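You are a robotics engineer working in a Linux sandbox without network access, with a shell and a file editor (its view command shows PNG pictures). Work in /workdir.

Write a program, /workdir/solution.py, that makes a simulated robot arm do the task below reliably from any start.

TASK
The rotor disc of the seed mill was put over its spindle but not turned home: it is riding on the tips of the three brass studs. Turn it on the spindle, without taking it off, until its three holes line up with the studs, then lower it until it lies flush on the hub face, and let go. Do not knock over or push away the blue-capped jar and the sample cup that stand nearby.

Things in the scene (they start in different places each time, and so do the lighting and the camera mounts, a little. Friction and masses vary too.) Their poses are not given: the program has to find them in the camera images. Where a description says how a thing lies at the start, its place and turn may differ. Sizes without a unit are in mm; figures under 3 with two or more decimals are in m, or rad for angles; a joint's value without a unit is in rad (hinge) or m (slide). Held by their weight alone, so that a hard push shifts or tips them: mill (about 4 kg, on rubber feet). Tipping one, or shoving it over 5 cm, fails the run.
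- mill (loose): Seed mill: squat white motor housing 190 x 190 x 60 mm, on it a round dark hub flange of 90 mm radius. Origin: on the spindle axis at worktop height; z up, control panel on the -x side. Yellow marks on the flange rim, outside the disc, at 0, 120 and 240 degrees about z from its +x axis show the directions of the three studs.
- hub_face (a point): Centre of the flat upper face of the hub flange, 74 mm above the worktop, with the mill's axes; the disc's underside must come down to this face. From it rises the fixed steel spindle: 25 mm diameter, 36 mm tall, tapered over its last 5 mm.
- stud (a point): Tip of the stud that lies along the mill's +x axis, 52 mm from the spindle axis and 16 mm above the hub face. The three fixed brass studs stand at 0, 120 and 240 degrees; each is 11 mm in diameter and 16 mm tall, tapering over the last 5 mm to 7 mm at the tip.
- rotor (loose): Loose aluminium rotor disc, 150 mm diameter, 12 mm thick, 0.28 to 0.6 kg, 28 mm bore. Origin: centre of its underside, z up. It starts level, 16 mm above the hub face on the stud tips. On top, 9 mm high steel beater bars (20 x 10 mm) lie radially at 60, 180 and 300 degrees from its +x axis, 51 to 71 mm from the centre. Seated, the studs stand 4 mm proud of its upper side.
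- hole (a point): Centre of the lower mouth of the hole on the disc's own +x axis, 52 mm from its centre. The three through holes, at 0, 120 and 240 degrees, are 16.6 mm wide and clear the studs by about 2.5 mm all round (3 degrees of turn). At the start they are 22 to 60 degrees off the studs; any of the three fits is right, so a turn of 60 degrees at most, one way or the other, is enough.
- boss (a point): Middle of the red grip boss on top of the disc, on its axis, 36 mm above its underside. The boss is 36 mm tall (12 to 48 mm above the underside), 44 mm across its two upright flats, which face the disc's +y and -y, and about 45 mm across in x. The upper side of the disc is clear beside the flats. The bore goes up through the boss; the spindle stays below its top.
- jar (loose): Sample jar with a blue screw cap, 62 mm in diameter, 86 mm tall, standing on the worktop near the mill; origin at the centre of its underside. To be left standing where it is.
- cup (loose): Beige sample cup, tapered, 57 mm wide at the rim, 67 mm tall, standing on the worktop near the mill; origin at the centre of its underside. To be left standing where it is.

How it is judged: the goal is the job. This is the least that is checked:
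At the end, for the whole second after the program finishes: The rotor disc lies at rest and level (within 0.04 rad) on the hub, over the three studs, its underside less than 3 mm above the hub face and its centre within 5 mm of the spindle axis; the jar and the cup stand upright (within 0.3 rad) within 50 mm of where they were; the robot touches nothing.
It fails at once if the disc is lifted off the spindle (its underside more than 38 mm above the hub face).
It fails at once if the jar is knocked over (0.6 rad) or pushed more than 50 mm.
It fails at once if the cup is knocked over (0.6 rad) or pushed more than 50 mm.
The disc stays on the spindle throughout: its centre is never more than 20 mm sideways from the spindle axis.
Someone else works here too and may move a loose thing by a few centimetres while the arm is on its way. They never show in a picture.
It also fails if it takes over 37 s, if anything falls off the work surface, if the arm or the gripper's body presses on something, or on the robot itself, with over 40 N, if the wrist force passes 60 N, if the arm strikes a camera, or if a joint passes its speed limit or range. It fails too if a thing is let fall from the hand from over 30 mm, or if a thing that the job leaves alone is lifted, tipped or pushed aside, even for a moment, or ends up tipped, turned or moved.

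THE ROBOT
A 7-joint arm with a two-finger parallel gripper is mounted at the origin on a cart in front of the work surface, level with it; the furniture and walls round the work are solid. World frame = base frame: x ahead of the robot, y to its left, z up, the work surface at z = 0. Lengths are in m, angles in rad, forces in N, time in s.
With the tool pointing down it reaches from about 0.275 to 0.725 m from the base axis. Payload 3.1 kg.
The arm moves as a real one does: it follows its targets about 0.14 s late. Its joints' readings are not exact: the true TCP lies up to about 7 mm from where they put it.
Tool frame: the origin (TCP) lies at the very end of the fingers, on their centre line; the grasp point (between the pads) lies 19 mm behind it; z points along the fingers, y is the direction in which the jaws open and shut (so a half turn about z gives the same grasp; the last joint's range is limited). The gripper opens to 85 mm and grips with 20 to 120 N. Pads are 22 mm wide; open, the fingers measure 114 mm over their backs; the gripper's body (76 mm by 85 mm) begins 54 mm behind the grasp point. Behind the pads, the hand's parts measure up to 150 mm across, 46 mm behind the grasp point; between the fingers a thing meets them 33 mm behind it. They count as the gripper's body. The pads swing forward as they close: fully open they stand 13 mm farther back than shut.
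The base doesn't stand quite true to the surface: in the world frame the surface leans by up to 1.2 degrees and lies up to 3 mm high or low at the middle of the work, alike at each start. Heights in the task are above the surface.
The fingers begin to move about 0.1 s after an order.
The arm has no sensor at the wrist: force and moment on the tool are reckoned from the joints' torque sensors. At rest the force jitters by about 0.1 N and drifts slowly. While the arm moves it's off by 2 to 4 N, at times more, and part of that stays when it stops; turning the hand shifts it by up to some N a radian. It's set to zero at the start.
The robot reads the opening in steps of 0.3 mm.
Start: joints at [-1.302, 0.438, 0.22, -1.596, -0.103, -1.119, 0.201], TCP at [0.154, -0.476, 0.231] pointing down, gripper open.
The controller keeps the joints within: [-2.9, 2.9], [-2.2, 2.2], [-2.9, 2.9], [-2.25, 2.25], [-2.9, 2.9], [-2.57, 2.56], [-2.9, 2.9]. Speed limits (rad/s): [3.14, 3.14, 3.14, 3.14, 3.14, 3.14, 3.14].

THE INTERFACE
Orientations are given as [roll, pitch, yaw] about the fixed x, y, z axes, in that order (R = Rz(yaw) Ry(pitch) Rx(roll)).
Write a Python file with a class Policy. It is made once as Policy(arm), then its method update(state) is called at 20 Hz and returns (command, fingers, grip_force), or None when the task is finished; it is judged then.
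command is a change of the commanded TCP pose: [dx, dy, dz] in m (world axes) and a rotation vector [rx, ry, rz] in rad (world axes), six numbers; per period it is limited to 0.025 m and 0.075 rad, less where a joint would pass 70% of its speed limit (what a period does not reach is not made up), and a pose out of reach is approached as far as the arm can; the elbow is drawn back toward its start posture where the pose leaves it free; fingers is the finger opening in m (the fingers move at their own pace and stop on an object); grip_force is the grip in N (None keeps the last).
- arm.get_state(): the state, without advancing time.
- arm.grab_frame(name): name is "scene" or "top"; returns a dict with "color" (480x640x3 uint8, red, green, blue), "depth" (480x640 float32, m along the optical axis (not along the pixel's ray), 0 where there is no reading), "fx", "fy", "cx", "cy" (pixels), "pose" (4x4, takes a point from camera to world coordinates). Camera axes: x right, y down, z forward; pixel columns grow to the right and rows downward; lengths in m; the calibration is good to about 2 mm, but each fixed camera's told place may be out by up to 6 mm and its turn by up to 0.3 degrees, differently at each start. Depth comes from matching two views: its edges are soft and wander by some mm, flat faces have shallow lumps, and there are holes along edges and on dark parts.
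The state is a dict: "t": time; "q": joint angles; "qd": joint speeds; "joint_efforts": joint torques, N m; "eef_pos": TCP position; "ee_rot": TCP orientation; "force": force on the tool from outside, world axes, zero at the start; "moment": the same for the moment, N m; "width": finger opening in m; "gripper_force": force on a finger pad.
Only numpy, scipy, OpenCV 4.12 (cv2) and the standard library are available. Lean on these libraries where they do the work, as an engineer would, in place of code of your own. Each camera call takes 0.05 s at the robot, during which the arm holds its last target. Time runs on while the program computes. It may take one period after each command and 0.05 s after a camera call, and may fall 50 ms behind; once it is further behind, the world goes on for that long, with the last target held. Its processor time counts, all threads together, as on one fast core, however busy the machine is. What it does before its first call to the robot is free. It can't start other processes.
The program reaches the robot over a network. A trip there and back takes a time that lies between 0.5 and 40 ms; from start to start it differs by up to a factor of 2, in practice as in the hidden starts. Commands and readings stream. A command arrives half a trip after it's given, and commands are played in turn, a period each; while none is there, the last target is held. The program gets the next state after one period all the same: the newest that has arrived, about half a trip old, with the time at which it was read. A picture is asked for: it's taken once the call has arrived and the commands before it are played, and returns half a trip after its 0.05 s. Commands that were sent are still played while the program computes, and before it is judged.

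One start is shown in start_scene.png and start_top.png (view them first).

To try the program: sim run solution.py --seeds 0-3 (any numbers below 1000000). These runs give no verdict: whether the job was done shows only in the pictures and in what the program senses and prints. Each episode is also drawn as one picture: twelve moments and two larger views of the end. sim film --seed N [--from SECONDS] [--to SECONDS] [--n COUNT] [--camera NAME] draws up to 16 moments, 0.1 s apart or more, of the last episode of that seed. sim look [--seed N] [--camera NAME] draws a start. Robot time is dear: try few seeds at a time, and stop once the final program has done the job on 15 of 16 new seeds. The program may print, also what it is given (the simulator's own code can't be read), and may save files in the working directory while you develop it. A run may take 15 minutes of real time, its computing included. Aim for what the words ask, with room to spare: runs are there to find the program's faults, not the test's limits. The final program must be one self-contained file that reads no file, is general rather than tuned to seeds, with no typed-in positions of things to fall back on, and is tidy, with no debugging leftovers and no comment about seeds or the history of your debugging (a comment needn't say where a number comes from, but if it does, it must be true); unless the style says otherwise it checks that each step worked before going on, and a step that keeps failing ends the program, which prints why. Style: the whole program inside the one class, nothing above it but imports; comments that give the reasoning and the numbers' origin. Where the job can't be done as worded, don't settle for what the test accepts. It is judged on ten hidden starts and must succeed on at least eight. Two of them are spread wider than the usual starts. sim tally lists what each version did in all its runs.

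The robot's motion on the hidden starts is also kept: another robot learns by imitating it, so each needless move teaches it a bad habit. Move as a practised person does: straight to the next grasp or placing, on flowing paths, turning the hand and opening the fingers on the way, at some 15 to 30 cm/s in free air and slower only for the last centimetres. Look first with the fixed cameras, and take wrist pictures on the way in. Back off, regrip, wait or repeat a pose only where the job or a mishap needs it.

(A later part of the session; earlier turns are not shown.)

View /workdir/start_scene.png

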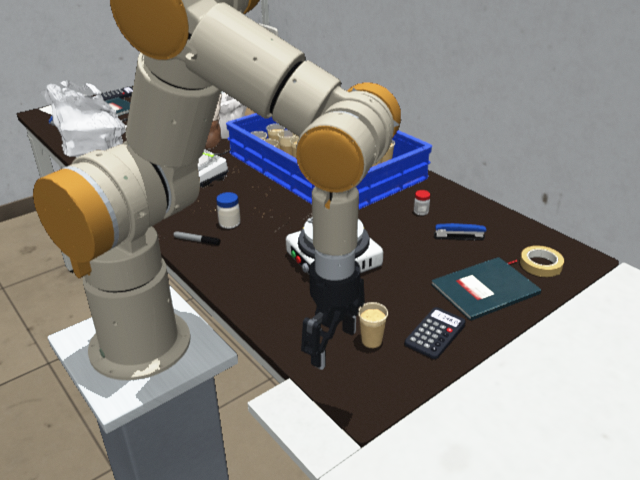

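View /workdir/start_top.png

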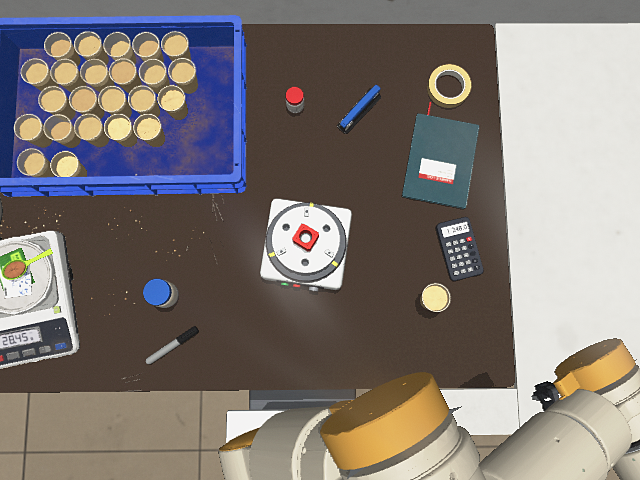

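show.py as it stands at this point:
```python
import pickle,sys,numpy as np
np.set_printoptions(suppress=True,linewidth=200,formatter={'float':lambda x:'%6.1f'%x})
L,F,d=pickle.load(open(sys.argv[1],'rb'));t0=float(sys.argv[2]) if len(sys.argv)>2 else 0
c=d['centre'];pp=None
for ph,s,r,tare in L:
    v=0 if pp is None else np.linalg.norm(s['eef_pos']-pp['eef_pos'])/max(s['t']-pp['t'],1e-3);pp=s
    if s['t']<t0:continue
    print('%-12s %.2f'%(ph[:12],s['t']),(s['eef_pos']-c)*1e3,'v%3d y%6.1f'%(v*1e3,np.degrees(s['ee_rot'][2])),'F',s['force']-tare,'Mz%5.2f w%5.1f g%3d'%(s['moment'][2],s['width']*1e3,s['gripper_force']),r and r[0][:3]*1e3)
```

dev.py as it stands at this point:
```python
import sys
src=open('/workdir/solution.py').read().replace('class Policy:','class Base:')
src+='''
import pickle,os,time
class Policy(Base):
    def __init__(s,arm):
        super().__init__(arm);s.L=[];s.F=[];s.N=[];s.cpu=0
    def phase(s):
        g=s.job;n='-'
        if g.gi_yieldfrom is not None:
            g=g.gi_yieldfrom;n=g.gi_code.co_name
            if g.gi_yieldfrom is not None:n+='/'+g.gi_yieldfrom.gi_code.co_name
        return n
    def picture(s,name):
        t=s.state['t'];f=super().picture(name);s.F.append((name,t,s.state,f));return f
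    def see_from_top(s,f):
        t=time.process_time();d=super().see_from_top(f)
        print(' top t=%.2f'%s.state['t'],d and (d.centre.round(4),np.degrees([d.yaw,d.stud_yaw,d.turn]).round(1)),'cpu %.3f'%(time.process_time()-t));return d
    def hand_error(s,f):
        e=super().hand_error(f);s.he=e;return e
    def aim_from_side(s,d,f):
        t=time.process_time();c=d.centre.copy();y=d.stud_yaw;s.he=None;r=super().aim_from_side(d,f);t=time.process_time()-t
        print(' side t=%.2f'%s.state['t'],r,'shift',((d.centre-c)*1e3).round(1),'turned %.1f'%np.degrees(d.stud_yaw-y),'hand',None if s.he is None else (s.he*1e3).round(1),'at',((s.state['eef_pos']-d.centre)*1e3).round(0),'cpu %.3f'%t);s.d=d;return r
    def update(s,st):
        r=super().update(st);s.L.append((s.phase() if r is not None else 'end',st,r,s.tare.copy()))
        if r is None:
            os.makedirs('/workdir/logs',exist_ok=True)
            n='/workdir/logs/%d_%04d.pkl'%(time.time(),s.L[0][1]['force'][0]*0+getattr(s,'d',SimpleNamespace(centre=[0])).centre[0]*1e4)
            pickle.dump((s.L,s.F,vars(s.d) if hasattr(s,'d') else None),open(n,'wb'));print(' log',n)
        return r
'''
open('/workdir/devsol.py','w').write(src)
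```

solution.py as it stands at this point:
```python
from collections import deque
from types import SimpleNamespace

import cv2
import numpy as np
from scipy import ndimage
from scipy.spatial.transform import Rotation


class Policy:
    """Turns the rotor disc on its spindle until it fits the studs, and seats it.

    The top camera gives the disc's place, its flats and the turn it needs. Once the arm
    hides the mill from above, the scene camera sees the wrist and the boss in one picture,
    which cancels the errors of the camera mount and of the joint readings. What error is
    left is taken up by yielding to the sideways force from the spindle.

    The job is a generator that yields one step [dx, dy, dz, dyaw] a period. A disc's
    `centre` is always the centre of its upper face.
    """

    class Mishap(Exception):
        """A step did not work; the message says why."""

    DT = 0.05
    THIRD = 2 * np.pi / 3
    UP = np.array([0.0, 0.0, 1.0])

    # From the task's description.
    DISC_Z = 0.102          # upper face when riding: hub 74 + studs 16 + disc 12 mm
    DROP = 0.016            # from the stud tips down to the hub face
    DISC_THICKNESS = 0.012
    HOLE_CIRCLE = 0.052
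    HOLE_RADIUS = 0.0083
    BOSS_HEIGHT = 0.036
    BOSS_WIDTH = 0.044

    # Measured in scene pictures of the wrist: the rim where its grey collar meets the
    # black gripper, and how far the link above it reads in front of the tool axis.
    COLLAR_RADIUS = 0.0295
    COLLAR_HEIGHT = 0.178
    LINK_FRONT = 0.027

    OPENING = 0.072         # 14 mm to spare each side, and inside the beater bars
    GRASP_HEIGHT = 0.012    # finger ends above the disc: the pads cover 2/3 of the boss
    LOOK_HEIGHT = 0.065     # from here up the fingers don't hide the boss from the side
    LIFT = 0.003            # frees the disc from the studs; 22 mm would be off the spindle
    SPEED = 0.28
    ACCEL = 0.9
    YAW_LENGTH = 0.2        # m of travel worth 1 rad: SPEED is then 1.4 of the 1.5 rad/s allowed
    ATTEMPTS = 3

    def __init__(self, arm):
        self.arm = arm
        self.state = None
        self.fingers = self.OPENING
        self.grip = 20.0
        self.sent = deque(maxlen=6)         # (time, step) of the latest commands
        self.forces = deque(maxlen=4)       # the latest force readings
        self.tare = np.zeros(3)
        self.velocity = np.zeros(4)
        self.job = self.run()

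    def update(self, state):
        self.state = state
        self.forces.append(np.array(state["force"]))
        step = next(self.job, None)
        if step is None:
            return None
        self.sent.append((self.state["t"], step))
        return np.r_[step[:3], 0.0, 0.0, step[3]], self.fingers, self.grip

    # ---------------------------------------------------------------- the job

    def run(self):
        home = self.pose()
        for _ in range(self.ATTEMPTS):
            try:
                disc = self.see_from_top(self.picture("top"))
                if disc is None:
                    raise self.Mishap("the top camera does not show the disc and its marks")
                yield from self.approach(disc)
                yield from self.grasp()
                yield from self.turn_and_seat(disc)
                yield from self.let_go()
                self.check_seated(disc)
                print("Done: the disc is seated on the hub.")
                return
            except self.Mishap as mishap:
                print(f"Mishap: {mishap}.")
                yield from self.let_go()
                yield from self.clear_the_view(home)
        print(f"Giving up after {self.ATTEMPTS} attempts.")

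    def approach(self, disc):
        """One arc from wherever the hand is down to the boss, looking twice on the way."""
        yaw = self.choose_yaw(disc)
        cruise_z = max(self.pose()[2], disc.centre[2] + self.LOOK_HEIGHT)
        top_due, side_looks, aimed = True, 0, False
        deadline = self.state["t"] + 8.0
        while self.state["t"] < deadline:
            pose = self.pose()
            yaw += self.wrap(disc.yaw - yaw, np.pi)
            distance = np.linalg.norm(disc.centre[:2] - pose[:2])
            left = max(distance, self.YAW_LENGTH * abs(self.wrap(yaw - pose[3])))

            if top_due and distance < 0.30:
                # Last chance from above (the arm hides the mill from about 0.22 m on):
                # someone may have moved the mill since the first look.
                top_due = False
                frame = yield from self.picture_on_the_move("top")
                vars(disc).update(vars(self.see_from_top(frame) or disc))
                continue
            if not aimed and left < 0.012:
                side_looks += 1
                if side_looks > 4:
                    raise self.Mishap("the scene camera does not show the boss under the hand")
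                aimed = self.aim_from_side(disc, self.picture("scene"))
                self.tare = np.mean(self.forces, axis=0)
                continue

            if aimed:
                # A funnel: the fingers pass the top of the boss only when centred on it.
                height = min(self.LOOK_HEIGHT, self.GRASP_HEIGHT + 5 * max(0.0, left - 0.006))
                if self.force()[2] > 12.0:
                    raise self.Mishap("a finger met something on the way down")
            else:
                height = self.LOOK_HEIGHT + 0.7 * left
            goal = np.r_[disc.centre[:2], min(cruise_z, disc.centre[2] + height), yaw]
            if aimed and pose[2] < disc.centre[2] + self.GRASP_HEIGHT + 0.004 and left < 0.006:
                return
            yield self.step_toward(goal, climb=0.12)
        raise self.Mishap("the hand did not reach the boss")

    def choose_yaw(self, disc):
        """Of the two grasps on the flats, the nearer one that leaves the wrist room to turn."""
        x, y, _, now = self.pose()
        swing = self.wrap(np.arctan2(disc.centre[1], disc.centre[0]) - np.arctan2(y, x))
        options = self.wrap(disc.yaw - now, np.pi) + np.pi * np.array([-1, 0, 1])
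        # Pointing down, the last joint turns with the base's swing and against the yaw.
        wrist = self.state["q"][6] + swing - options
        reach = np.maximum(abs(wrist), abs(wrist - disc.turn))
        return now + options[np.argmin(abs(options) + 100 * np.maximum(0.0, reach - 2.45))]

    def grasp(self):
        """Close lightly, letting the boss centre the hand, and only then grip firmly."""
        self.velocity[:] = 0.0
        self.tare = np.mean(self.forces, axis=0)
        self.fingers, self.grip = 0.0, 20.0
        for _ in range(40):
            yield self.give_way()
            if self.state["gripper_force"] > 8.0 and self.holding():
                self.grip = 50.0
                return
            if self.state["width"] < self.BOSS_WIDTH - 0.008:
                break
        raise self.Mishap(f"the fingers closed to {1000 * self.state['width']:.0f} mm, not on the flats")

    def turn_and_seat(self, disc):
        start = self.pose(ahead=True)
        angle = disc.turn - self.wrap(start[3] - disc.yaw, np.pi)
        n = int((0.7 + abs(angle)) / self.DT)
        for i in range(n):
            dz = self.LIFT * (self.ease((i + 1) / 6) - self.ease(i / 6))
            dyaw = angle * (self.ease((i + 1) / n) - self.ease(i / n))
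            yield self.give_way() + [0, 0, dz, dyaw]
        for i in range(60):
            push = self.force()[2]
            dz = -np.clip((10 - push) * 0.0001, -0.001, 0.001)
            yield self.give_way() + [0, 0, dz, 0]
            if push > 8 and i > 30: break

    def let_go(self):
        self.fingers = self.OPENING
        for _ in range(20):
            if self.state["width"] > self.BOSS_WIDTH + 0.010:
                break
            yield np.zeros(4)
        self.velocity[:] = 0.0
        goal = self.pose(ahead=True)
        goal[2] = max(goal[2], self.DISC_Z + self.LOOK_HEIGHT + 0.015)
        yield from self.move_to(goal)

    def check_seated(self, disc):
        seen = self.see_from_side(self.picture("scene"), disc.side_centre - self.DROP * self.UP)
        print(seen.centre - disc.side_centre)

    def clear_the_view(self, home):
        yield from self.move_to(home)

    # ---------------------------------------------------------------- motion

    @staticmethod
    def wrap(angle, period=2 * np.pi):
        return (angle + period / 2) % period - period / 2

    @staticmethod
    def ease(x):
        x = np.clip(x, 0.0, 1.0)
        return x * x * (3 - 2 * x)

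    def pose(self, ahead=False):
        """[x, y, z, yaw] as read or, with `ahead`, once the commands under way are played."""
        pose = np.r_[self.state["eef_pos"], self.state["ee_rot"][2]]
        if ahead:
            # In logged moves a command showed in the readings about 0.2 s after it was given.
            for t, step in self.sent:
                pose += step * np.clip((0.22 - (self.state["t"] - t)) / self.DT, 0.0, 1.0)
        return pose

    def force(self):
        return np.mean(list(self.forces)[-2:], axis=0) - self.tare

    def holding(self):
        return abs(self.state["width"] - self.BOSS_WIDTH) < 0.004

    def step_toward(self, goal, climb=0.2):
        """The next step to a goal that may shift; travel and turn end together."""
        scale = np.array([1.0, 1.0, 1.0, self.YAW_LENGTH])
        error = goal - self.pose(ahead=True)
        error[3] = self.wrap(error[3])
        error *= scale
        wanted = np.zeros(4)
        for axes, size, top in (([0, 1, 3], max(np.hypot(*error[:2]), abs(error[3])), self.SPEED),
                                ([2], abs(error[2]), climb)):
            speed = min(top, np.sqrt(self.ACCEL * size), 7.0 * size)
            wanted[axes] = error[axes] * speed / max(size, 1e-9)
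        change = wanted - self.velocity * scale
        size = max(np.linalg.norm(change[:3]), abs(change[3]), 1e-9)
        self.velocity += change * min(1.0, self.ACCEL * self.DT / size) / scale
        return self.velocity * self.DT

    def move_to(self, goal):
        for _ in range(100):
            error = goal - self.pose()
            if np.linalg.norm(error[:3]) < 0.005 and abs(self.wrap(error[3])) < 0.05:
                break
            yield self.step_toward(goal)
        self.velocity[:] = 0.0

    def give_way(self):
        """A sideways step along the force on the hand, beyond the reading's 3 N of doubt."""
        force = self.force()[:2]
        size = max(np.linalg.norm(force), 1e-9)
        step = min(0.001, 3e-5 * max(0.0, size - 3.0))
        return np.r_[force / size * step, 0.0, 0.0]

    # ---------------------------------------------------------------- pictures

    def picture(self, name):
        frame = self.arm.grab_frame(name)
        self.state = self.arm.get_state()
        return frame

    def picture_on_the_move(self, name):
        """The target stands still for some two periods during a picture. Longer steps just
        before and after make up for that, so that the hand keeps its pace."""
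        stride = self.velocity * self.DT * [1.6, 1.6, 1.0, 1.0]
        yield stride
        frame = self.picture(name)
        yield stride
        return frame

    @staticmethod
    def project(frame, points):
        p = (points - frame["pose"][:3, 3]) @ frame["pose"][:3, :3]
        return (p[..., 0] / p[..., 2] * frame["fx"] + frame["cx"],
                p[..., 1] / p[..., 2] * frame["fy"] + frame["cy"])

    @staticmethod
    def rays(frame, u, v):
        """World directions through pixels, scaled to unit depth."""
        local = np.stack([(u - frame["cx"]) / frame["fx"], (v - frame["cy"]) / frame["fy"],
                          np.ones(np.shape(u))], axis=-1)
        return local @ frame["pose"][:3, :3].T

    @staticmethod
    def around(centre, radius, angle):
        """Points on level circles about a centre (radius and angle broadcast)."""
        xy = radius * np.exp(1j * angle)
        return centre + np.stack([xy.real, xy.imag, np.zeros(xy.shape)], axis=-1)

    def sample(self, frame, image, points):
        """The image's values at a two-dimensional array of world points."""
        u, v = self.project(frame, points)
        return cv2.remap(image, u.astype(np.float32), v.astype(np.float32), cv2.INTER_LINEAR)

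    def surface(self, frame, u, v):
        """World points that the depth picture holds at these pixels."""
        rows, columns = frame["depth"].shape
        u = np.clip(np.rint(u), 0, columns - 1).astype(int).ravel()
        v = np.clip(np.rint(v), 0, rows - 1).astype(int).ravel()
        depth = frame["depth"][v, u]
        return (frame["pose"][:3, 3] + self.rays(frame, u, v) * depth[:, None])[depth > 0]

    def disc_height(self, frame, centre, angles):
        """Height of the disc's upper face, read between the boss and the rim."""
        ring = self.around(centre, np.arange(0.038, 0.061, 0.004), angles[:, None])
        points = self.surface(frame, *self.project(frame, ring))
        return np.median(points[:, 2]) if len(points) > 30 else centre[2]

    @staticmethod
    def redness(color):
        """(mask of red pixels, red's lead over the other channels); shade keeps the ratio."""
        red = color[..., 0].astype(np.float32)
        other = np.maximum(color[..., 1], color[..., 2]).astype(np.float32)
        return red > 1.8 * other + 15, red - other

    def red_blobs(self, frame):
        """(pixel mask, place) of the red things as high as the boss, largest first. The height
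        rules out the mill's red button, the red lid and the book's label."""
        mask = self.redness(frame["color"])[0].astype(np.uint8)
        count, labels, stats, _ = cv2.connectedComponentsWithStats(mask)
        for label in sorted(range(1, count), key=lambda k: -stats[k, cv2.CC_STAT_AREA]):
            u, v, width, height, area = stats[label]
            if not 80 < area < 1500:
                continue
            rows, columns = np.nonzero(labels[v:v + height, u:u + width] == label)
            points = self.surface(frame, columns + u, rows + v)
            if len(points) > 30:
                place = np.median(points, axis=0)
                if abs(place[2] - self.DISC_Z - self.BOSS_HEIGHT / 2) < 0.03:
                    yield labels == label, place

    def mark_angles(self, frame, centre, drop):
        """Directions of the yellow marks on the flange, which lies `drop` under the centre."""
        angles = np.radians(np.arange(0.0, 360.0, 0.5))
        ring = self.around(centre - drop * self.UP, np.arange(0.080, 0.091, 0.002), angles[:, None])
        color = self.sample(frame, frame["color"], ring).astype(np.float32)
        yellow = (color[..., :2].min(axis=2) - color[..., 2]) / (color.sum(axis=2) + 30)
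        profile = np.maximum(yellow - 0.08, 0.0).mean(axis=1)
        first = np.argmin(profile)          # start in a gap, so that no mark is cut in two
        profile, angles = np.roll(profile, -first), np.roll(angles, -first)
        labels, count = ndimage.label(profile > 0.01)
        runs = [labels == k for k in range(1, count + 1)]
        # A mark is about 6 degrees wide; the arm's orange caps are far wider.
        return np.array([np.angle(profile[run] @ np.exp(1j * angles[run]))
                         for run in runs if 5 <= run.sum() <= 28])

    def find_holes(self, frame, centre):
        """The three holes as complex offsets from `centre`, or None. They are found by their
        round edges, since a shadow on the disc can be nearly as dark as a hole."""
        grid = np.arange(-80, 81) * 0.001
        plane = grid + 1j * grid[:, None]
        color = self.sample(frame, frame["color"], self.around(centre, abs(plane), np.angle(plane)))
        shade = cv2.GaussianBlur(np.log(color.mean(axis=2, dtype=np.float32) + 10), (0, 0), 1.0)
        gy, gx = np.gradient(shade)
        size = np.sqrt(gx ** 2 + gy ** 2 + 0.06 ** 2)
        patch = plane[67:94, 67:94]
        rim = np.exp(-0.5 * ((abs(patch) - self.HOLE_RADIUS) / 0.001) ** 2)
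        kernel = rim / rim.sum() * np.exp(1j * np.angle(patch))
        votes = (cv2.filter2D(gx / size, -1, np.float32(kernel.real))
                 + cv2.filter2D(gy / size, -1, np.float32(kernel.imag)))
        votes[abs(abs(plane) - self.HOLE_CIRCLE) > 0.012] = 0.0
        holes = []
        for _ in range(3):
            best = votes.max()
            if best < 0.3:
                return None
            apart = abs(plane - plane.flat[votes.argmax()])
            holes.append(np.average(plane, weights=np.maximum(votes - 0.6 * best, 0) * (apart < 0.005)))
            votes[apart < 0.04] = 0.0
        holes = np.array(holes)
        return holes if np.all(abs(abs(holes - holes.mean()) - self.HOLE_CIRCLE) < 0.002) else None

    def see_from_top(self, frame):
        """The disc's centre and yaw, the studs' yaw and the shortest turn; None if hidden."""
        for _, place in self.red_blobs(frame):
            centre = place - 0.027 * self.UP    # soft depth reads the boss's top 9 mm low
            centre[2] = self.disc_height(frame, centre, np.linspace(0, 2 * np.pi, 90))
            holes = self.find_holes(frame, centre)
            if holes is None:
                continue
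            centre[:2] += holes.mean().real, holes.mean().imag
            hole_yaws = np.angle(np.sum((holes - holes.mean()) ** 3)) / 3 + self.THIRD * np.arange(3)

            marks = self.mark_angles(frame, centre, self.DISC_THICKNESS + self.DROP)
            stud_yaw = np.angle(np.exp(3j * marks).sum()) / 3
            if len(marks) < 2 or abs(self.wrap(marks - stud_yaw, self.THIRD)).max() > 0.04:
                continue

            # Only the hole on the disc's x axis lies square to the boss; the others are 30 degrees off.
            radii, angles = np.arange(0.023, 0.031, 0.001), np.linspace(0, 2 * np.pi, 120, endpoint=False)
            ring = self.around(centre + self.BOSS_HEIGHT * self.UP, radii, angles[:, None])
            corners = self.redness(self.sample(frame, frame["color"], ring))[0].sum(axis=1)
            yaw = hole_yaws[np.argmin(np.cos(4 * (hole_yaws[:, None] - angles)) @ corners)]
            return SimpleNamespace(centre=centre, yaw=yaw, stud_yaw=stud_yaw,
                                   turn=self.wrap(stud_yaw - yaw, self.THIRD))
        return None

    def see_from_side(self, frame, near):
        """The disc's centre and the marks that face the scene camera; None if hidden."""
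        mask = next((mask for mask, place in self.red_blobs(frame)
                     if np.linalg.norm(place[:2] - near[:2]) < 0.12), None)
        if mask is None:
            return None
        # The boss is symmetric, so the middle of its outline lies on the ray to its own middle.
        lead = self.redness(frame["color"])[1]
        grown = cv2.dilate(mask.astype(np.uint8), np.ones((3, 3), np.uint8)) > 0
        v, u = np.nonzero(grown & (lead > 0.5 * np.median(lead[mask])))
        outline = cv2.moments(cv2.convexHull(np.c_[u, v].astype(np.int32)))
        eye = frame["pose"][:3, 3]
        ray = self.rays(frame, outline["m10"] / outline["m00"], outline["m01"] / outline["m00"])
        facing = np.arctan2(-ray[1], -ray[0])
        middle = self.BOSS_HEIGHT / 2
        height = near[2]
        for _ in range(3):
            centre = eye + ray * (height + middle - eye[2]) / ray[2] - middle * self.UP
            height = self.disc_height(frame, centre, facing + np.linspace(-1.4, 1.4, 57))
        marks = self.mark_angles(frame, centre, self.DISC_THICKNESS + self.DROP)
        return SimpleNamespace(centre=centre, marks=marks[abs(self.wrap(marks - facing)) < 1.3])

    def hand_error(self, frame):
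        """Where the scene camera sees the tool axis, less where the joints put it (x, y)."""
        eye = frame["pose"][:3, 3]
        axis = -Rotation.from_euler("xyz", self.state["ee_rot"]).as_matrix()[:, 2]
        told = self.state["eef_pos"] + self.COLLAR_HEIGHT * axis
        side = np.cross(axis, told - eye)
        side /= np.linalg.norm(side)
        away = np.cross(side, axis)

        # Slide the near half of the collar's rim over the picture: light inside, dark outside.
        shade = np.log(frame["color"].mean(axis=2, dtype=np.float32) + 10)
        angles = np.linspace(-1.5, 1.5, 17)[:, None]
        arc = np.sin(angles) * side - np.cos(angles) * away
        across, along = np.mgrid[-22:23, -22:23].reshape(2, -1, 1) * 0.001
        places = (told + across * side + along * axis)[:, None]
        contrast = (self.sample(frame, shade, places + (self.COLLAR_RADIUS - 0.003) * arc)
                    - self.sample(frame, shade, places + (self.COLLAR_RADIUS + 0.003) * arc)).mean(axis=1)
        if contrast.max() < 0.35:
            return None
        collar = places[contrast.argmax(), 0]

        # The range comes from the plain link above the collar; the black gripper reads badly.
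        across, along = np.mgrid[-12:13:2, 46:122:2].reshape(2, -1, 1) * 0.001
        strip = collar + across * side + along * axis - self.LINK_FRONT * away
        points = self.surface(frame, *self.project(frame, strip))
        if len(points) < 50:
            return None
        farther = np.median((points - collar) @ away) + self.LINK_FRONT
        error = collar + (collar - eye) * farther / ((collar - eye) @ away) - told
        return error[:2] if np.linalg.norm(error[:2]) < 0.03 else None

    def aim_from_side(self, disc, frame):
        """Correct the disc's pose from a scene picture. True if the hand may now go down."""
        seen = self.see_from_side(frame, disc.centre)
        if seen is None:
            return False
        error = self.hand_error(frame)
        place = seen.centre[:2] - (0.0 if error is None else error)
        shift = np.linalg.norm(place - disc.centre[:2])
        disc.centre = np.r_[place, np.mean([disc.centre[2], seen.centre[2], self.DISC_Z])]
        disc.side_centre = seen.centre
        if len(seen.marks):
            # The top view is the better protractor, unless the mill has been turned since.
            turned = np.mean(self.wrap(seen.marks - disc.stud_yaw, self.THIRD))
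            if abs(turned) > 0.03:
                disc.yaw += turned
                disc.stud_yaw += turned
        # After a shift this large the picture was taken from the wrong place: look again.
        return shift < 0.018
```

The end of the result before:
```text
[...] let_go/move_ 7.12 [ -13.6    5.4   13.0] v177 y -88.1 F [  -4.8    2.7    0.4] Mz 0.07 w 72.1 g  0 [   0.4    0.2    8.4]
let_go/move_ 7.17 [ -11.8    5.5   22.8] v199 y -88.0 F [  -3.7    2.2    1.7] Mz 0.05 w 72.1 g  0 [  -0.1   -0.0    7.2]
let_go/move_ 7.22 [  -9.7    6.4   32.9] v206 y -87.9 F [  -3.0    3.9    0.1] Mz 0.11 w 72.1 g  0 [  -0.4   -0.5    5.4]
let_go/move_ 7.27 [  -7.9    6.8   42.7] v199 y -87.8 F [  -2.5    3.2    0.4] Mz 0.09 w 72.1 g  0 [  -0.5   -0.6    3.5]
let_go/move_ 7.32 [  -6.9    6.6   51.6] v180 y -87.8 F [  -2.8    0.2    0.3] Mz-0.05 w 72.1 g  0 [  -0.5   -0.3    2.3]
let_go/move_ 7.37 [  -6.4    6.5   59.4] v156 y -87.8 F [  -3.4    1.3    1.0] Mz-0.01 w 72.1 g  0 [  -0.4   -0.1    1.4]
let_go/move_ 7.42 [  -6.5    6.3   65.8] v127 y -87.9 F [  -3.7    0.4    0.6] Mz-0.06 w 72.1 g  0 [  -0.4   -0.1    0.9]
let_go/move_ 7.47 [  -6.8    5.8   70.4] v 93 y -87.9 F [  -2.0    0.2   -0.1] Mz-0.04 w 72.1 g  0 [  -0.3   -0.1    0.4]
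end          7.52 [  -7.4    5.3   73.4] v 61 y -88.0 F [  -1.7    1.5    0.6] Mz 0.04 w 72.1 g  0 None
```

```bash
cd /workdir; python3 - <<'E'
s=open('solution.py').read()
def between(a,b,new):
    global s
    i=s.index(a);j=s.index(b,i);s=s[:i]+new+s[j:]
def rep(a,b):
    global s
    assert a in s,a
    s=s.replace(a,b)
rep("LINK_FRONT = 0.027","LINK_FRONT = 0.032")
rep("    ATTEMPTS = 3\n","""    STIFFNESS = 8000.0      # N/m, roughly, of the arm pressed on the mill in logged contacts
    ATTEMPTS = 3
    LAST_START = 22.0       # s; a later attempt might overrun the 37 s allowed
""")
between("    def run(self):","    def choose_yaw",'''    def run(self):
        home = self.pose()
        for attempt in range(self.ATTEMPTS):
            if attempt:
                if self.state["t"] > self.LAST_START:
                    break
                yield from self.move_to(home)       # out of the top camera's way
            disc = self.see_from_top(self.picture("top"))
            if disc is None:
                print("The top camera does not show the disc and the yellow marks.")
                continue
            felt_seated = False
            try:
                yield from self.approach(disc)
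                riding_z = yield from self.grasp()
                yield from self.turn(disc, riding_z)
                yield from self.lower(riding_z)
                felt_seated = True
            except self.Mishap as mishap:
                print(f"Mishap: {mishap}.")
            yield from self.let_go(disc)
            drop = self.seen_drop(disc)
            if felt_seated if drop is None else drop > 0.6 * self.DROP:
                print("Done: the disc is seated on the hub.")
                return
            print("The disc is not seated.")
        print("Giving up: every attempt failed, for the reasons above.")

    def approach(self, disc):
        """One arc from the start down to the boss, corrected by a side look on the way in."""
        yaw = self.choose_yaw(disc)
        cruise_z = max(self.pose()[2], disc.centre[2] + self.LOOK_HEIGHT)
        looks, aimed = 0, False
        deadline = self.state["t"] + 7.0
        while self.state["t"] < deadline:
            pose = self.pose()
            yaw += self.wrap(disc.yaw - yaw, np.pi)
            left = max(np.linalg.norm(disc.centre[:2] - pose[:2]),
                       self.YAW_LENGTH * abs(self.wrap(yaw - pose[3])))
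            if not aimed and left < 0.012:
                looks += 1
                if looks > 4:
                    raise self.Mishap("the scene camera does not show the boss under the hand")
                self.tare = np.mean(self.forces, axis=0)
                aimed = self.aim_from_side(disc, self.picture("scene"))
                continue

            height = self.LOOK_HEIGHT + 0.7 * left
            if aimed:
                # A funnel: the fingers pass the top of the boss only when centred on it.
                height = min(self.LOOK_HEIGHT, self.GRASP_HEIGHT + 5 * max(0.0, left - 0.006))
                if self.force()[2] > 10.0:
                    raise self.Mishap("a finger met something on the way down")
                to_go = pose[2] - disc.centre[2] - self.GRASP_HEIGHT
                if left < 0.006 and to_go < 0.012:
                    self.fingers = 0.0      # they touch 0.3 s later, when the hand has arrived
                if self.fingers == 0.0 and (to_go < 0.003 or self.state["width"] < 0.066):
                    return
            goal = np.r_[disc.centre[:2], min(cruise_z, disc.centre[2] + height), yaw]
            yield self.step_toward(goal, climb=0.12)
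        raise self.Mishap("the hand did not reach the boss")

''')
between("    def grasp(self):","    # ---------------------------------------------------------------- motion",'''    def grasp(self):
        """Close lightly, letting the boss centre the hand, and only then grip firmly.
        Returns the hand's height with the disc on the stud tips."""
        self.tare = np.mean(self.forces, axis=0)
        for _ in range(30):
            yield self.give_way()
            if self.state["gripper_force"] > 8.0 and self.holding():
                self.grip = self.FIRM_GRIP
                return self.pose()[2]
            if self.state["width"] < self.BOSS_WIDTH - 0.008:
                break
        raise self.Mishap(f"the fingers closed to {1000 * self.state['width']:.0f} mm, not on the flats")

    def turn(self, disc, riding_z):
        """Ease the disc off the stud tips and turn its holes over the studs."""
        # The pads have squared the disc to the hand, so the hand's yaw is now the disc's.
        angle = disc.turn - self.wrap(self.pose(ahead=True)[3] - disc.yaw, np.pi)
        periods = round((0.6 + abs(angle)) / self.DT)
        shares = np.diff(self.ease(np.arange(-3, periods + 1) / periods))   # the lift leads by 3
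        for share in shares:
            self.check_hold()
            yield self.give_way() + [0.0, 0.0, self.rise_to(riding_z + self.LIFT, 0.03), angle * share]

    def lower(self, riding_z):
        """Down until the hub face is felt, 16 mm below where the disc rode."""
        seat_z = riding_z - self.DROP
        for _ in range(80):
            self.check_hold()
            z, push = self.pose()[2], self.force()[2]
            if z < seat_z + 0.002 and push > 4.0:
                return
            if push > 15.0:
                raise self.Mishap(f"the disc stopped {1000 * (z - seat_z):.0f} mm above the hub")
            # The arm runs on for 0.2 s after a touch, so wherever one may come (at the stud
            # tips, at the hub face) it creeps: 10 mm/s adds only some 16 N.
            clear = z < riding_z - 0.001 and self.pose(ahead=True)[2] > seat_z + 0.003
            yield self.give_way() + [0.0, 0.0, self.rise_to(seat_z - 0.002, 0.025 if clear else 0.01), 0.0]
        raise self.Mishap("the hub face was not felt")

    def check_hold(self):
        if not self.holding():
            raise self.Mishap("the boss slipped in the fingers")
        if np.linalg.norm(self.force()[:2]) > 35.0:     # about what would shove the 4 kg mill
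            raise self.Mishap("the disc binds on the spindle")

    def let_go(self, disc):
        """Open, then straight up until the scene camera has the boss in view again."""
        self.fingers, self.grip = self.OPENING, self.LIGHT_GRIP
        for _ in range(20):
            if self.state["width"] > self.BOSS_WIDTH + 0.004:
                break
            yield self.give_way()
        goal = self.pose(ahead=True)
        goal[2] = max(goal[2], disc.centre[2] + self.LOOK_HEIGHT + 0.015)
        yield from self.move_to(goal)

    def seen_drop(self, disc):
        """How far the scene camera shows the disc to have sunk; None if it cannot tell."""
        if disc.side_centre is None:
            return None
        seen = self.see_from_side(self.picture("scene"), disc.side_centre - self.DROP * self.UP)
        return None if seen is None else disc.side_centre[2] - seen.centre[2]

''')
between("    def move_to(","    # ---------------------------------------------------------------- pictures",'''    def move_to(self, goal):
        """From rest to rest, in free air."""
        self.velocity[:] = 0.0
        for _ in range(80):
            error = goal - self.pose()
            if np.linalg.norm(error[:3]) < 0.008 and abs(self.wrap(error[3])) < 0.05:
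                break
            yield self.step_toward(goal)
        self.velocity[:] = 0.0

    def give_way(self):
        """A sideways step along the force on the hand, beyond the reading's 3 N of doubt.
        A higher gain would overshoot, given the arm's lag and stiffness."""
        force = self.force()[:2]
        size = max(np.linalg.norm(force), 1e-9)
        step = min(0.001, 0.28 * max(0.0, size - 3.0) / self.STIFFNESS)
        return np.r_[force / size * step, 0.0, 0.0]

    def rise_to(self, z, speed):
        """A vertical step toward z. Pressing on the mill, the target lies below the hand."""
        target = self.pose(ahead=True)[2] - max(0.0, self.force()[2]) / self.STIFFNESS
        return np.clip(0.35 * (z - target), -speed * self.DT, speed * self.DT)

''')
between("    def picture_on_the_move","    @staticmethod\n    def project","")
rep("self.grip = 20.0\n","self.grip = self.LIGHT_GRIP\n")
rep("    SPEED = 0.28\n","    LIGHT_GRIP = 20.0\n    FIRM_GRIP = 40.0        # ample for a disc that weighs 6 N at most\n    SPEED = 0.28\n")
rep("turn=self.wrap(stud_yaw - yaw, self.THIRD))","turn=self.wrap(stud_yaw - yaw, self.THIRD), side_centre=None)")
rep("LIFT = 0.003 ","LIFT = 0.002 ")
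open('solution.py','w').write(s)
s=open('dev.py').read()
s=s.replace("    def hand_error","""    def seen_drop(s,d):
        r=super().seen_drop(d);print(' drop',r);return r
    def hand_error""",1)
s=s.replace("print(' log',n)","print(' log',n);s.summ()").replace("    def update(s,st):","""    def summ(s):
        o=[]
        for ph in('grasp','turn','lower','let_go'):
            X=[l for l in s.L if l[0]==ph]
            if X:
                F=np.array([l[1]['force']-l[3] for l in X]);o.append('%s %.1f lat%.0f z%.0f end%s'%(ph,X[0][1]['t'],np.linalg.norm(F[:,:2],axis=1).max(),F[:,2].max(),((X[-1][1]['eef_pos']-s.d.centre)*1e3).round(1)))
        print(' ',' | '.join(o),'q7max %.2f'%max(abs(l[1]['q'][6]) for l in s.L))
    def update(s,st):""")
open('dev.py','w').write(s)
E
mkdir -p old; mv logs/* old; python3 dev.py; sim run devsol.py --seeds 0-3; for f in $(ls logs/*|head -1); do python3 show.py $f 2.6; done
```

```text
seed 0: ran (9.03 s)
  peaks (forces smoothed over 0.04 s; joint_speed as a share of its limit): {'wrist_N': 34.59, 'joint_speed': 0.38}
  printed:
     top t=0.07 (array([ 0.5264, -0.1971,  0.1041]), array([ 48.9, -28.1,  43. ])) cpu 0.019
     side t=2.23 True shift [-0.9  5.1  0.1] turned 0.0 hand [-1.2 -5.5] at [-1. -6. 99.] cpu 0.018
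     drop 0.016082078763383523
    Done: the disc is seated on the hub.
     log /workdir/logs/1799215185_5255.pkl
      grasp 3.1 lat3 z4 end[ 0.1 -0.6 13.1] | turn 3.3 lat21 z31 end[-4.9  3.6 15. ] | lower 4.8 lat15 z7 end[-7.3  4.2 -2.4] | let_go 6.7 lat2 z24 end[-7.3  4.1 -2.6] q7max 2.17
seed 1: ran (9.21 s)
  peaks (forces smoothed over 0.04 s; joint_speed as a share of its limit): {'wrist_N': 18.2, 'joint_speed': 0.23}
  printed:
     top t=0.07 (array([ 0.5308, -0.0283,  0.1008]), array([ 78.8,  25.7, -53.1])) cpu 0.020
     side t=2.65 True shift [ 3.8 -2.3 -0. ] turned 0.0 hand [9.9 5.8] at [-6.  1. 96.] cpu 0.017
     drop 0.017870262147242078
    Done: the disc is seated on the hub.
     log /workdir/logs/1799215185_5345.pkl
      grasp 3.5 lat4 z9 end[-2.2 -0.9 12.3] | turn 3.7 lat13 z12 end[-2.9 -0.6 14.1] | lower 5.4 lat9 z2 end[-3.2 -0.2 -3. ] | let_go 6.8 lat7 z15 end[-2.5 -0.1 -3.6] q7max 1.04
seed 2: ran (8.1 s)
  peaks (forces smoothed over 0.04 s; joint_speed as a share of its limit): {'wrist_N': 19.17, 'joint_speed': 0.17}
  printed:
     top t=0.07 (array([ 0.4451, -0.1866,  0.1066]), array([  3.5, -23.5, -27. ])) cpu 0.013
     side t=2.00 True shift [-2.4  3.8 -4. ] turned 0.0 hand [1.5 8. ] at [  3.  -7. 102.] cpu 0.019
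     drop 0.0156712656200918
    Done: the disc is seated on the hub.
     log /workdir/logs/1799215187_4427.pkl
      grasp 2.9 lat1 z-1 end[-2.3 -0.4 12. ] | turn 3.1 lat8 z2 end[-1.5 -2.8 14.3] | lower 4.3 lat7 z1 end[-1.2 -3.4 -3.5] | let_go 5.8 lat8 z20 end[-0.8 -3.5 -3.9] q7max 0.24
seed 3: ran (8.51 s)
  peaks (forces smoothed over 0.04 s; joint_speed as a share of its limit): {'wrist_N': 25.16, 'joint_speed': 0.19}
  printed:
     top t=0.07 (array([ 0.4362, -0.0886,  0.1002]), array([ 39.5,   4.7, -34.8])) cpu 0.019
     side t=2.26 True shift [-1.1  6.2  1.8] turned 0.0 hand [-2.  -2.6] at [ 2. -8. 99.] cpu 0.020
     drop 0.015159741296733587
    Done: the disc is seated on the hub.
     log /workdir/logs/1799215185_4350.pkl
      grasp 3.2 lat5 z1 end[-1.8 -0.8 12.1] | turn 3.4 lat19 z21 end[-3.1  1.5 13.8] | lower 4.7 lat5 z2 end[-2.9  1.8 -3.4] | let_go 6.2 lat6 z24 end[-2.5  1.7 -4.1] q7max 0.55
seed 0 drawn, picture: /workdir/pics/film_16_0.png
seed 1 drawn, picture: /workdir/pics/film_16_1.png
seed 2 drawn, picture: /workdir/pics/film_16_2.png
seed 3 drawn, picture: /workdir/pics/film_16_3.png
4 run
approach     2.61 [   1.2   -2.1   65.4] v125 y  39.6 F [   0.4    1.6    0.6] Mz 0.01 w 72.1 g  0 [   0.1    0.2   -6.0]
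approach     2.66 [   0.8   -1.3   59.3] v123 y  39.6 F [  -1.4    0.3    0.2] Mz-0.00 w 72.1 g  0 [   0.1    0.0   -6.0]
approach     2.71 [   0.3   -0.8   53.3] v121 y  39.6 F [  -1.7    0.3   -1.1] Mz-0.00 w 72.1 g  0 [  -0.0    0.0   -6.0]
approach     2.76 [   0.0   -0.4   47.3] v120 y  39.6 F [  -0.9    0.4    0.1] Mz-0.01 w 72.1 g  0 [  -0.0    0.0   -5.2]
approach     2.81 [   0.0   -0.1   41.3] v119 y  39.6 F [   0.3   -1.3    0.6] Mz-0.11 w 72.1 g  0 [  -0.0   -0.0   -3.4]
approach     2.86 [   0.1    0.0   35.3] v120 y  39.6 F [   0.9   -0.2    1.5] Mz-0.06 w 72.1 g  0 [  -0.0   -0.0   -2.2]
approach     2.91 [   0.0    0.2   29.4] v117 y  39.6 F [   0.8   -0.9    0.4] Mz-0.09 w 72.1 g  0 [   0.0   -0.0   -1.5]
approach     2.96 [  -0.4    0.2   24.1] v106 y  39.5 F [   1.2    0.3   -0.7] Mz-0.04 w 72.1 g  0 [   0.1   -0.1   -1.0]
approach     3.01 [  -0.8    0.3   20.0] v 83 y  39.5 F [   0.9   -0.4   -1.2] Mz-0.06 w 72.1 g  0 [   0.2   -0.1   -0.7]
approach     3.06 [  -0.9    0.3   17.1] v 57 y  39.5 F [   1.0    0.6   -1.0] Mz-0.04 w 72.1 g  0 [   0.2   -0.0   -0.4]
approach     3.11 [  -1.0    0.3   15.2] v 38 y  39.5 F [   1.8    0.3   -1.1] Mz-0.06 w 72.1 g  0 [   0.2   -0.0   -0.2]
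grasp        3.16 [  -1.6    0.2   13.7] v 31 y  39.4 F [  -0.1   -0.4    0.4] Mz-0.08 w 70.5 g  0 [   0.0   -0.0    0.0]
grasp        3.21 [  -2.3   -0.2   12.7] v 26 y  39.5 F [   0.2   -0.3    1.0] Mz-0.08 w 63.8 g  0 [   0.0   -0.0    0.0]
grasp        3.26 [  -2.4   -0.7   12.1] v 15 y  39.6 F [  -0.5   -0.9    0.7] Mz-0.10 w 56.7 g  0 [  -0.0   -0.0    0.0]
grasp        3.31 [  -1.8   -0.8   12.1] v 11 y  39.6 F [  -4.8    1.2    1.4] Mz-0.08 w 49.0 g  0 [  -0.0    0.0    0.0]
turn         3.36 [  -3.1    0.7   11.9] v 39 y  39.5 F [ -13.5    6.0   16.7] Mz-0.20 w 43.7 g 21 [  -0.2    0.1    1.1]
turn         3.41 [  -3.0    0.7   12.0] v  2 y  39.5 F [ -14.9   12.1   21.1] Mz-0.01 w 43.4 g 38 [  -0.4    0.3    1.1]
turn         3.46 [  -3.0    0.8   12.0] v  1 y  39.5 F [ -13.8    7.9   16.4] Mz-0.10 w 43.4 g 38 [  -0.4    0.3    0.7]
turn         3.51 [  -3.0    0.8   12.1] v  0 y  39.5 F [ -13.0    8.8   13.4] Mz-0.08 w 43.4 g 38 [  -0.4    0.2    0.3]
turn         3.56 [  -3.0    0.9   12.2] v  3 y  39.5 F [ -10.9    5.3    1.8] Mz-0.06 w 43.1 g 40 [  -0.3    0.2    0.0]
turn         3.61 [  -3.0    1.0   12.3] v  3 y  39.5 F [  -8.8    3.8   -4.2] Mz-0.03 w 43.1 g 41 [  -0.3    0.1    0.0]
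turn         3.66 [  -3.0    1.2   12.6] v  6 y  39.4 F [  -7.9    2.8   -5.6] Mz-0.04 w 43.1 g 41 [  -0.2    0.1    0.2]
turn         3.71 [  -3.0    1.3   13.0] v  9 y  39.3 F [  -7.3    2.2   -5.7] Mz-0.04 w 43.1 g 41 [  -0.2    0.1    0.2]
turn         3.76 [  -3.0    1.3   13.5] v  8 y  38.9 F [  -6.2    2.6   -5.6] Mz 0.00 w 43.1 g 41 [  -0.1    0.0   -0.0]
turn         3.81 [  -3.0    1.3   14.0] v 11 y  38.2 F [  -6.2    2.8   -5.4] Mz-0.00 w 43.1 g 41 [  -0.1    0.1   -0.2]
turn         3.86 [  -3.0    1.3   14.6] v 11 y  37.2 F [  -7.3    2.9   -5.4] Mz 0.01 w 43.1 g 41 [  -0.1    0.1   -0.3]
turn         3.91 [  -3.1    1.3   14.9] v  5 y  36.0 F [  -6.2    2.9   -4.8] Mz 0.02 w 43.1 g 41 [  -0.1    0.1   -0.2]
turn         3.96 [  -3.1    1.3   15.0] v  2 y  34.5 F [  -5.5    3.5   -4.2] Mz 0.05 w 43.1 g 41 [  -0.1    0.1   -0.1]
turn         4.01 [  -3.1    1.3   14.9] v  0 y  32.9 F [  -4.4    2.7   -4.0] Mz 0.01 w 43.1 g 41 [  -0.1    0.1   -0.1]
turn         4.06 [  -3.2    1.3   14.8] v  2 y  31.2 F [  -4.5    2.1   -3.5] Mz 0.02 w 43.1 g 41 [  -0.1    0.0   -0.1]
turn         4.11 [  -3.2    1.2   14.6] v  2 y  29.3 F [  -4.5    1.2   -2.4] Mz-0.01 w 43.1 g 41 [  -0.1    0.0   -0.1]
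turn         4.16 [  -3.2    1.3   14.5] v  2 y  27.2 F [  -3.4    0.9   -3.0] Mz-0.01 w 43.1 g 41 [  -0.0    0.0   -0.1]
turn         4.21 [  -3.2    1.3   14.4] v  2 y  25.2 F [  -3.2    1.9   -2.7] Mz 0.01 w 43.1 g 41 [  -0.0    0.0   -0.1]
turn         4.26 [  -3.2    1.4   14.3] v  2 y  23.1 F [  -2.8    1.6   -2.9] Mz 0.01 w 43.1 g 41 [  -0.0    0.0   -0.0]
turn         4.31 [  -3.2    1.4   14.2] v  1 y  20.9 F [  -3.6    0.6   -3.5] Mz-0.02 w 43.1 g 41 [  -0.0    0.0   -0.0]
turn         4.36 [  -3.1    1.3   14.1] v  2 y  18.8 F [  -4.1   -0.7   -2.8] Mz-0.07 w 43.1 g 41 [  -0.0   -0.0   -0.0]
turn         4.41 [  -3.1    1.3   14.0] v  1 y  16.7 F [  -5.2   -0.5   -3.0] Mz-0.07 w 43.1 g 41 [  -0.1   -0.0   -0.0]
turn         4.46 [  -3.1    1.3   13.9] v  1 y  14.8 F [  -6.0   -0.6   -2.3] Mz-0.08 w 43.1 g 41 [  -0.1   -0.0    0.0]
turn         4.51 [  -3.1    1.4   13.8] v  1 y  12.9 F [  -5.5   -0.0   -1.8] Mz-0.06 w 43.1 g 41 [  -0.1   -0.0    0.0]
turn         4.56 [  -3.1    1.4   13.8] v  1 y  11.2 F [  -4.6    0.0   -2.8] Mz-0.07 w 43.1 g 41 [  -0.1    0.0    0.0]
turn         4.61 [  -3.1    1.5   13.8] v  0 y   9.6 F [  -3.9    0.3   -2.0] Mz-0.06 w 43.1 g 41 [  -0.0    0.0    0.0]
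turn         4.66 [  -3.1    1.5   13.8] v  0 y   8.3 F [  -4.1    1.3   -2.6] Mz-0.02 w 43.1 g 41 [  -0.0    0.0    0.0]
lower        4.71 [  -3.1    1.5   13.9] v  0 y   7.1 F [  -4.2    1.3   -3.1] Mz-0.02 w 43.1 g 41 [  -0.0    0.0   -0.5]
lower        4.76 [  -3.1    1.5   13.9] v  2 y   6.2 F [  -3.9    1.6   -3.5] Mz-0.02 w 43.1 g 41 [  -0.0    0.0   -0.5]
lower        4.81 [  -3.1    1.6   14.1] v  3 y   5.6 F [  -3.5    1.8   -2.6] Mz 0.00 w 43.1 g 41 [  -0.0    0.0   -0.5]
lower        4.86 [  -3.1    1.6   14.2] v  1 y   5.2 F [  -3.9    1.8   -1.9] Mz 0.01 w 43.1 g 41 [  -0.0    0.0   -0.5]
lower        4.91 [  -3.1    1.6   14.0] v  3 y   5.0 F [  -4.0    2.1   -2.2] Mz 0.01 w 43.1 g 41 [  -0.0    0.0   -0.5]
lower        4.96 [  -3.2    1.7   13.7] v  6 y   4.9 F [  -3.0    1.9   -2.7] Mz-0.01 w 43.1 g 41 [  -0.0    0.0   -0.5]
lower        5.01 [  -3.4    1.8   13.3] v  9 y   4.8 F [  -2.5    2.1   -3.0] Mz-0.00 w 43.1 g 41 [  -0.0    0.0   -0.5]
lower        5.06 [  -3.9    1.8   12.8] v 13 y   4.8 F [  -1.8    2.0   -3.1] Mz-0.01 w 43.1 g 41 [   0.0    0.0   -0.5]
lower        5.11 [  -4.3    1.8   12.3] v 13 y   4.7 F [  -1.5    1.6   -2.8] Mz-0.01 w 43.1 g 41 [   0.0    0.0   -0.5]
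lower        5.16 [  -4.6    1.7   11.9] v 10 y   4.7 F [  -1.8    1.8   -3.3] Mz 0.00 w 43.1 g 41 [   0.0    0.0   -0.5]
lower        5.21 [  -4.1    1.7   11.4] v 12 y   4.7 F [  -1.6    2.2   -3.7] Mz 0.00 w 43.1 g 41 [   0.0    0.0   -0.5]
lower        5.26 [  -3.6    1.7   11.0] v 13 y   4.7 F [  -1.1    2.6   -3.7] Mz 0.02 w 43.1 g 41 [   0.0    0.0   -0.5]
lower        5.31 [  -3.5    1.7   10.5] v 10 y   4.7 F [  -1.2    2.7   -3.6] Mz 0.04 w 43.1 g 41 [   0.0    0.0   -1.3]
lower        5.36 [  -3.4    1.7   10.0] v  9 y   4.6 F [  -1.3    2.4   -3.7] Mz 0.01 w 43.1 g 41 [   0.0    0.0   -1.3]
lower        5.41 [  -3.2    1.7    9.5] v  9 y   4.6 F [  -1.2    2.0   -3.6] Mz-0.00 w 43.1 g 41 [   0.0    0.0   -1.3]
lower        5.46 [  -3.1    1.6    8.9] v 12 y   4.6 F [  -1.7    1.8   -2.8] Mz 0.00 w 43.1 g 41 [   0.0    0.0   -1.3]
lower        5.51 [  -3.0    1.6    8.1] v 17 y   4.6 F [  -2.6    1.8   -3.3] Mz 0.00 w 43.1 g 41 [   0.0    0.0   -1.3]
lower        5.56 [  -3.0    1.5    7.0] v 22 y   4.6 F [  -3.4    2.2   -2.8] Mz 0.01 w 43.1 g 41 [  -0.0    0.0   -1.3]
lower        5.61 [  -2.9    1.5    5.8] v 23 y   4.6 F [  -4.2    2.0   -2.8] Mz-0.00 w 43.1 g 41 [  -0.0    0.0   -1.3]
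lower        5.66 [  -2.9    1.5    4.5] v 26 y   4.6 F [  -4.0    1.8   -3.0] Mz 0.00 w 43.1 g 41 [  -0.0    0.0   -1.3]
lower        5.71 [  -2.9    1.6    3.1] v 27 y   4.6 F [  -2.7    1.7   -2.4] Mz 0.01 w 43.1 g 41 [  -0.0    0.0   -0.5]
lower        5.76 [  -3.0    1.7    1.7] v 26 y   4.6 F [  -2.1    1.2   -2.0] Mz-0.01 w 43.1 g 41 [   0.0    0.0   -0.5]
lower        5.81 [  -3.0    1.7    0.5] v 25 y   4.6 F [  -1.4    0.6   -1.9] Mz-0.02 w 43.1 g 41 [   0.0    0.0   -0.5]
lower        5.86 [  -3.0    1.8   -0.7] v 22 y   4.6 F [  -1.3    0.2   -3.0] Mz-0.04 w 43.1 g 41 [   0.0    0.0   -0.5]
lower        5.91 [  -3.1    1.8   -1.5] v 15 y   4.6 F [  -1.5    0.6   -3.7] Mz-0.02 w 43.1 g 41 [   0.0    0.0   -0.5]
lower        5.96 [  -3.1    1.8   -2.0] v 11 y   4.6 F [  -1.0    0.3   -3.4] Mz-0.03 w 43.1 g 41 [   0.0    0.0   -0.5]
lower        6.01 [  -3.1    1.8   -2.5] v  9 y   4.6 F [  -1.2    1.1   -3.2] Mz-0.00 w 43.1 g 41 [   0.0    0.0   -0.5]
lower        6.06 [  -3.1    1.8   -3.0] v  9 y   4.7 F [  -1.4    1.4   -2.8] Mz 0.01 w 43.1 g 41 [   0.0    0.0   -0.5]
lower        6.11 [  -2.9    1.8   -3.4] v  8 y   4.7 F [  -0.9    2.2    1.6] Mz-0.00 w 43.1 g 42 [   0.0    0.0   -0.4]
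let_go       6.16 [  -2.8    1.8   -3.6] v  5 y   4.7 F [  -1.2    2.8    7.4] Mz-0.00 w 43.1 g 42 [  -0.0    0.0    0.0]
let_go       6.21 [  -2.7    1.7   -3.8] v  4 y   4.7 F [  -2.4    2.9   15.6] Mz 0.02 w 43.1 g 43 [  -0.0    0.0    0.0]
let_go       6.26 [  -2.7    1.7   -3.9] v  1 y   4.7 F [  -3.7    4.5   24.0] Mz 0.06 w 43.1 g 44 [  -0.0    0.0    0.0]
let_go       6.31 [  -2.5    1.7   -4.1] v  6 y   4.7 F [  -0.4    2.4    2.8] Mz 0.03 w 44.7 g  0 [  -0.0    0.0    0.0]
let_go/move_ 6.36 [  -2.1    1.9   -5.1] v 21 y   4.7 F [   0.8    2.7    0.3] Mz 0.04 w 51.4 g  0 [   0.0    0.0    2.3]
let_go/move_ 6.41 [  -2.0    1.8   -5.1] v  2 y   4.7 F [   0.1    2.9    1.5] Mz 0.04 w 58.8 g  0 [  -0.0    0.0    4.5]
let_go/move_ 6.46 [  -2.1    1.9   -5.2] v  4 y   4.7 F [   0.6    3.0    1.6] Mz 0.04 w 65.9 g  0 [  -0.0    0.0    6.7]
let_go/move_ 6.51 [  -2.4    2.1   -5.3] v  7 y   4.7 F [  -0.2    2.8    1.7] Mz 0.04 w 71.5 g  0 [   0.1   -0.0    9.0]
let_go/move_ 6.56 [  -3.1    2.3   -5.1] v 14 y   4.7 F [   1.5    2.7    1.6] Mz 0.04 w 72.1 g  0 [   0.3   -0.1   10.0]
let_go/move_ 6.61 [  -7.4    2.5   -3.4] v 91 y   4.7 F [   0.2    3.7    0.1] Mz 0.07 w 72.1 g  0 [   1.7   -0.2   10.0]
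let_go/move_ 6.66 [  -9.8    2.2    2.1] v121 y   4.7 F [  -1.5    2.3    1.1] Mz 0.01 w 72.1 g  0 [   2.0    0.0   10.0]
let_go/move_ 6.71 [  -9.2    2.1   10.5] v168 y   4.7 F [  -0.7    1.8    1.1] Mz 0.01 w 72.1 g  0 [   1.1    0.1    9.0]
let_go/move_ 6.76 [  -7.7    2.4   20.2] v195 y   4.7 F [  -0.4    1.0    1.3] Mz-0.05 w 72.1 g  0 [   0.2   -0.1    7.8]
let_go/move_ 6.81 [  -5.6    2.8   30.3] v206 y   4.8 F [  -2.3    1.4    0.5] Mz-0.04 w 72.1 g  0 [  -0.2   -0.3    6.5]
let_go/move_ 6.86 [  -3.4    3.0   40.2] v202 y   4.9 F [  -2.1    1.5    0.2] Mz-0.03 w 72.1 g  0 [  -0.2   -0.3    4.4]
let_go/move_ 6.91 [  -1.7    3.1   49.4] v187 y   4.9 F [  -1.0    1.6    1.1] Mz-0.01 w 72.1 g  0 [  -0.3   -0.2    2.9]
let_go/move_ 6.96 [  -0.8    3.0   57.6] v164 y   4.8 F [  -1.9    1.1    0.7] Mz-0.06 w 72.1 g  0 [  -0.3   -0.1    1.9]
let_go/move_ 7.01 [  -0.5    2.7   64.4] v136 y   4.8 F [  -1.7    0.1    2.0] Mz-0.08 w 72.1 g  0 [  -0.3   -0.0    1.3]
let_go/move_ 7.06 [  -0.6    2.5   69.6] v104 y   4.8 F [  -0.8   -0.7    2.3] Mz-0.11 w 72.1 g  0 [  -0.2   -0.0    0.9]
end          7.11 [  -0.8    2.3   73.4] v 75 y   4.7 F [  -1.7   -1.3    1.8] Mz-0.14 w 72.1 g  0 None
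```

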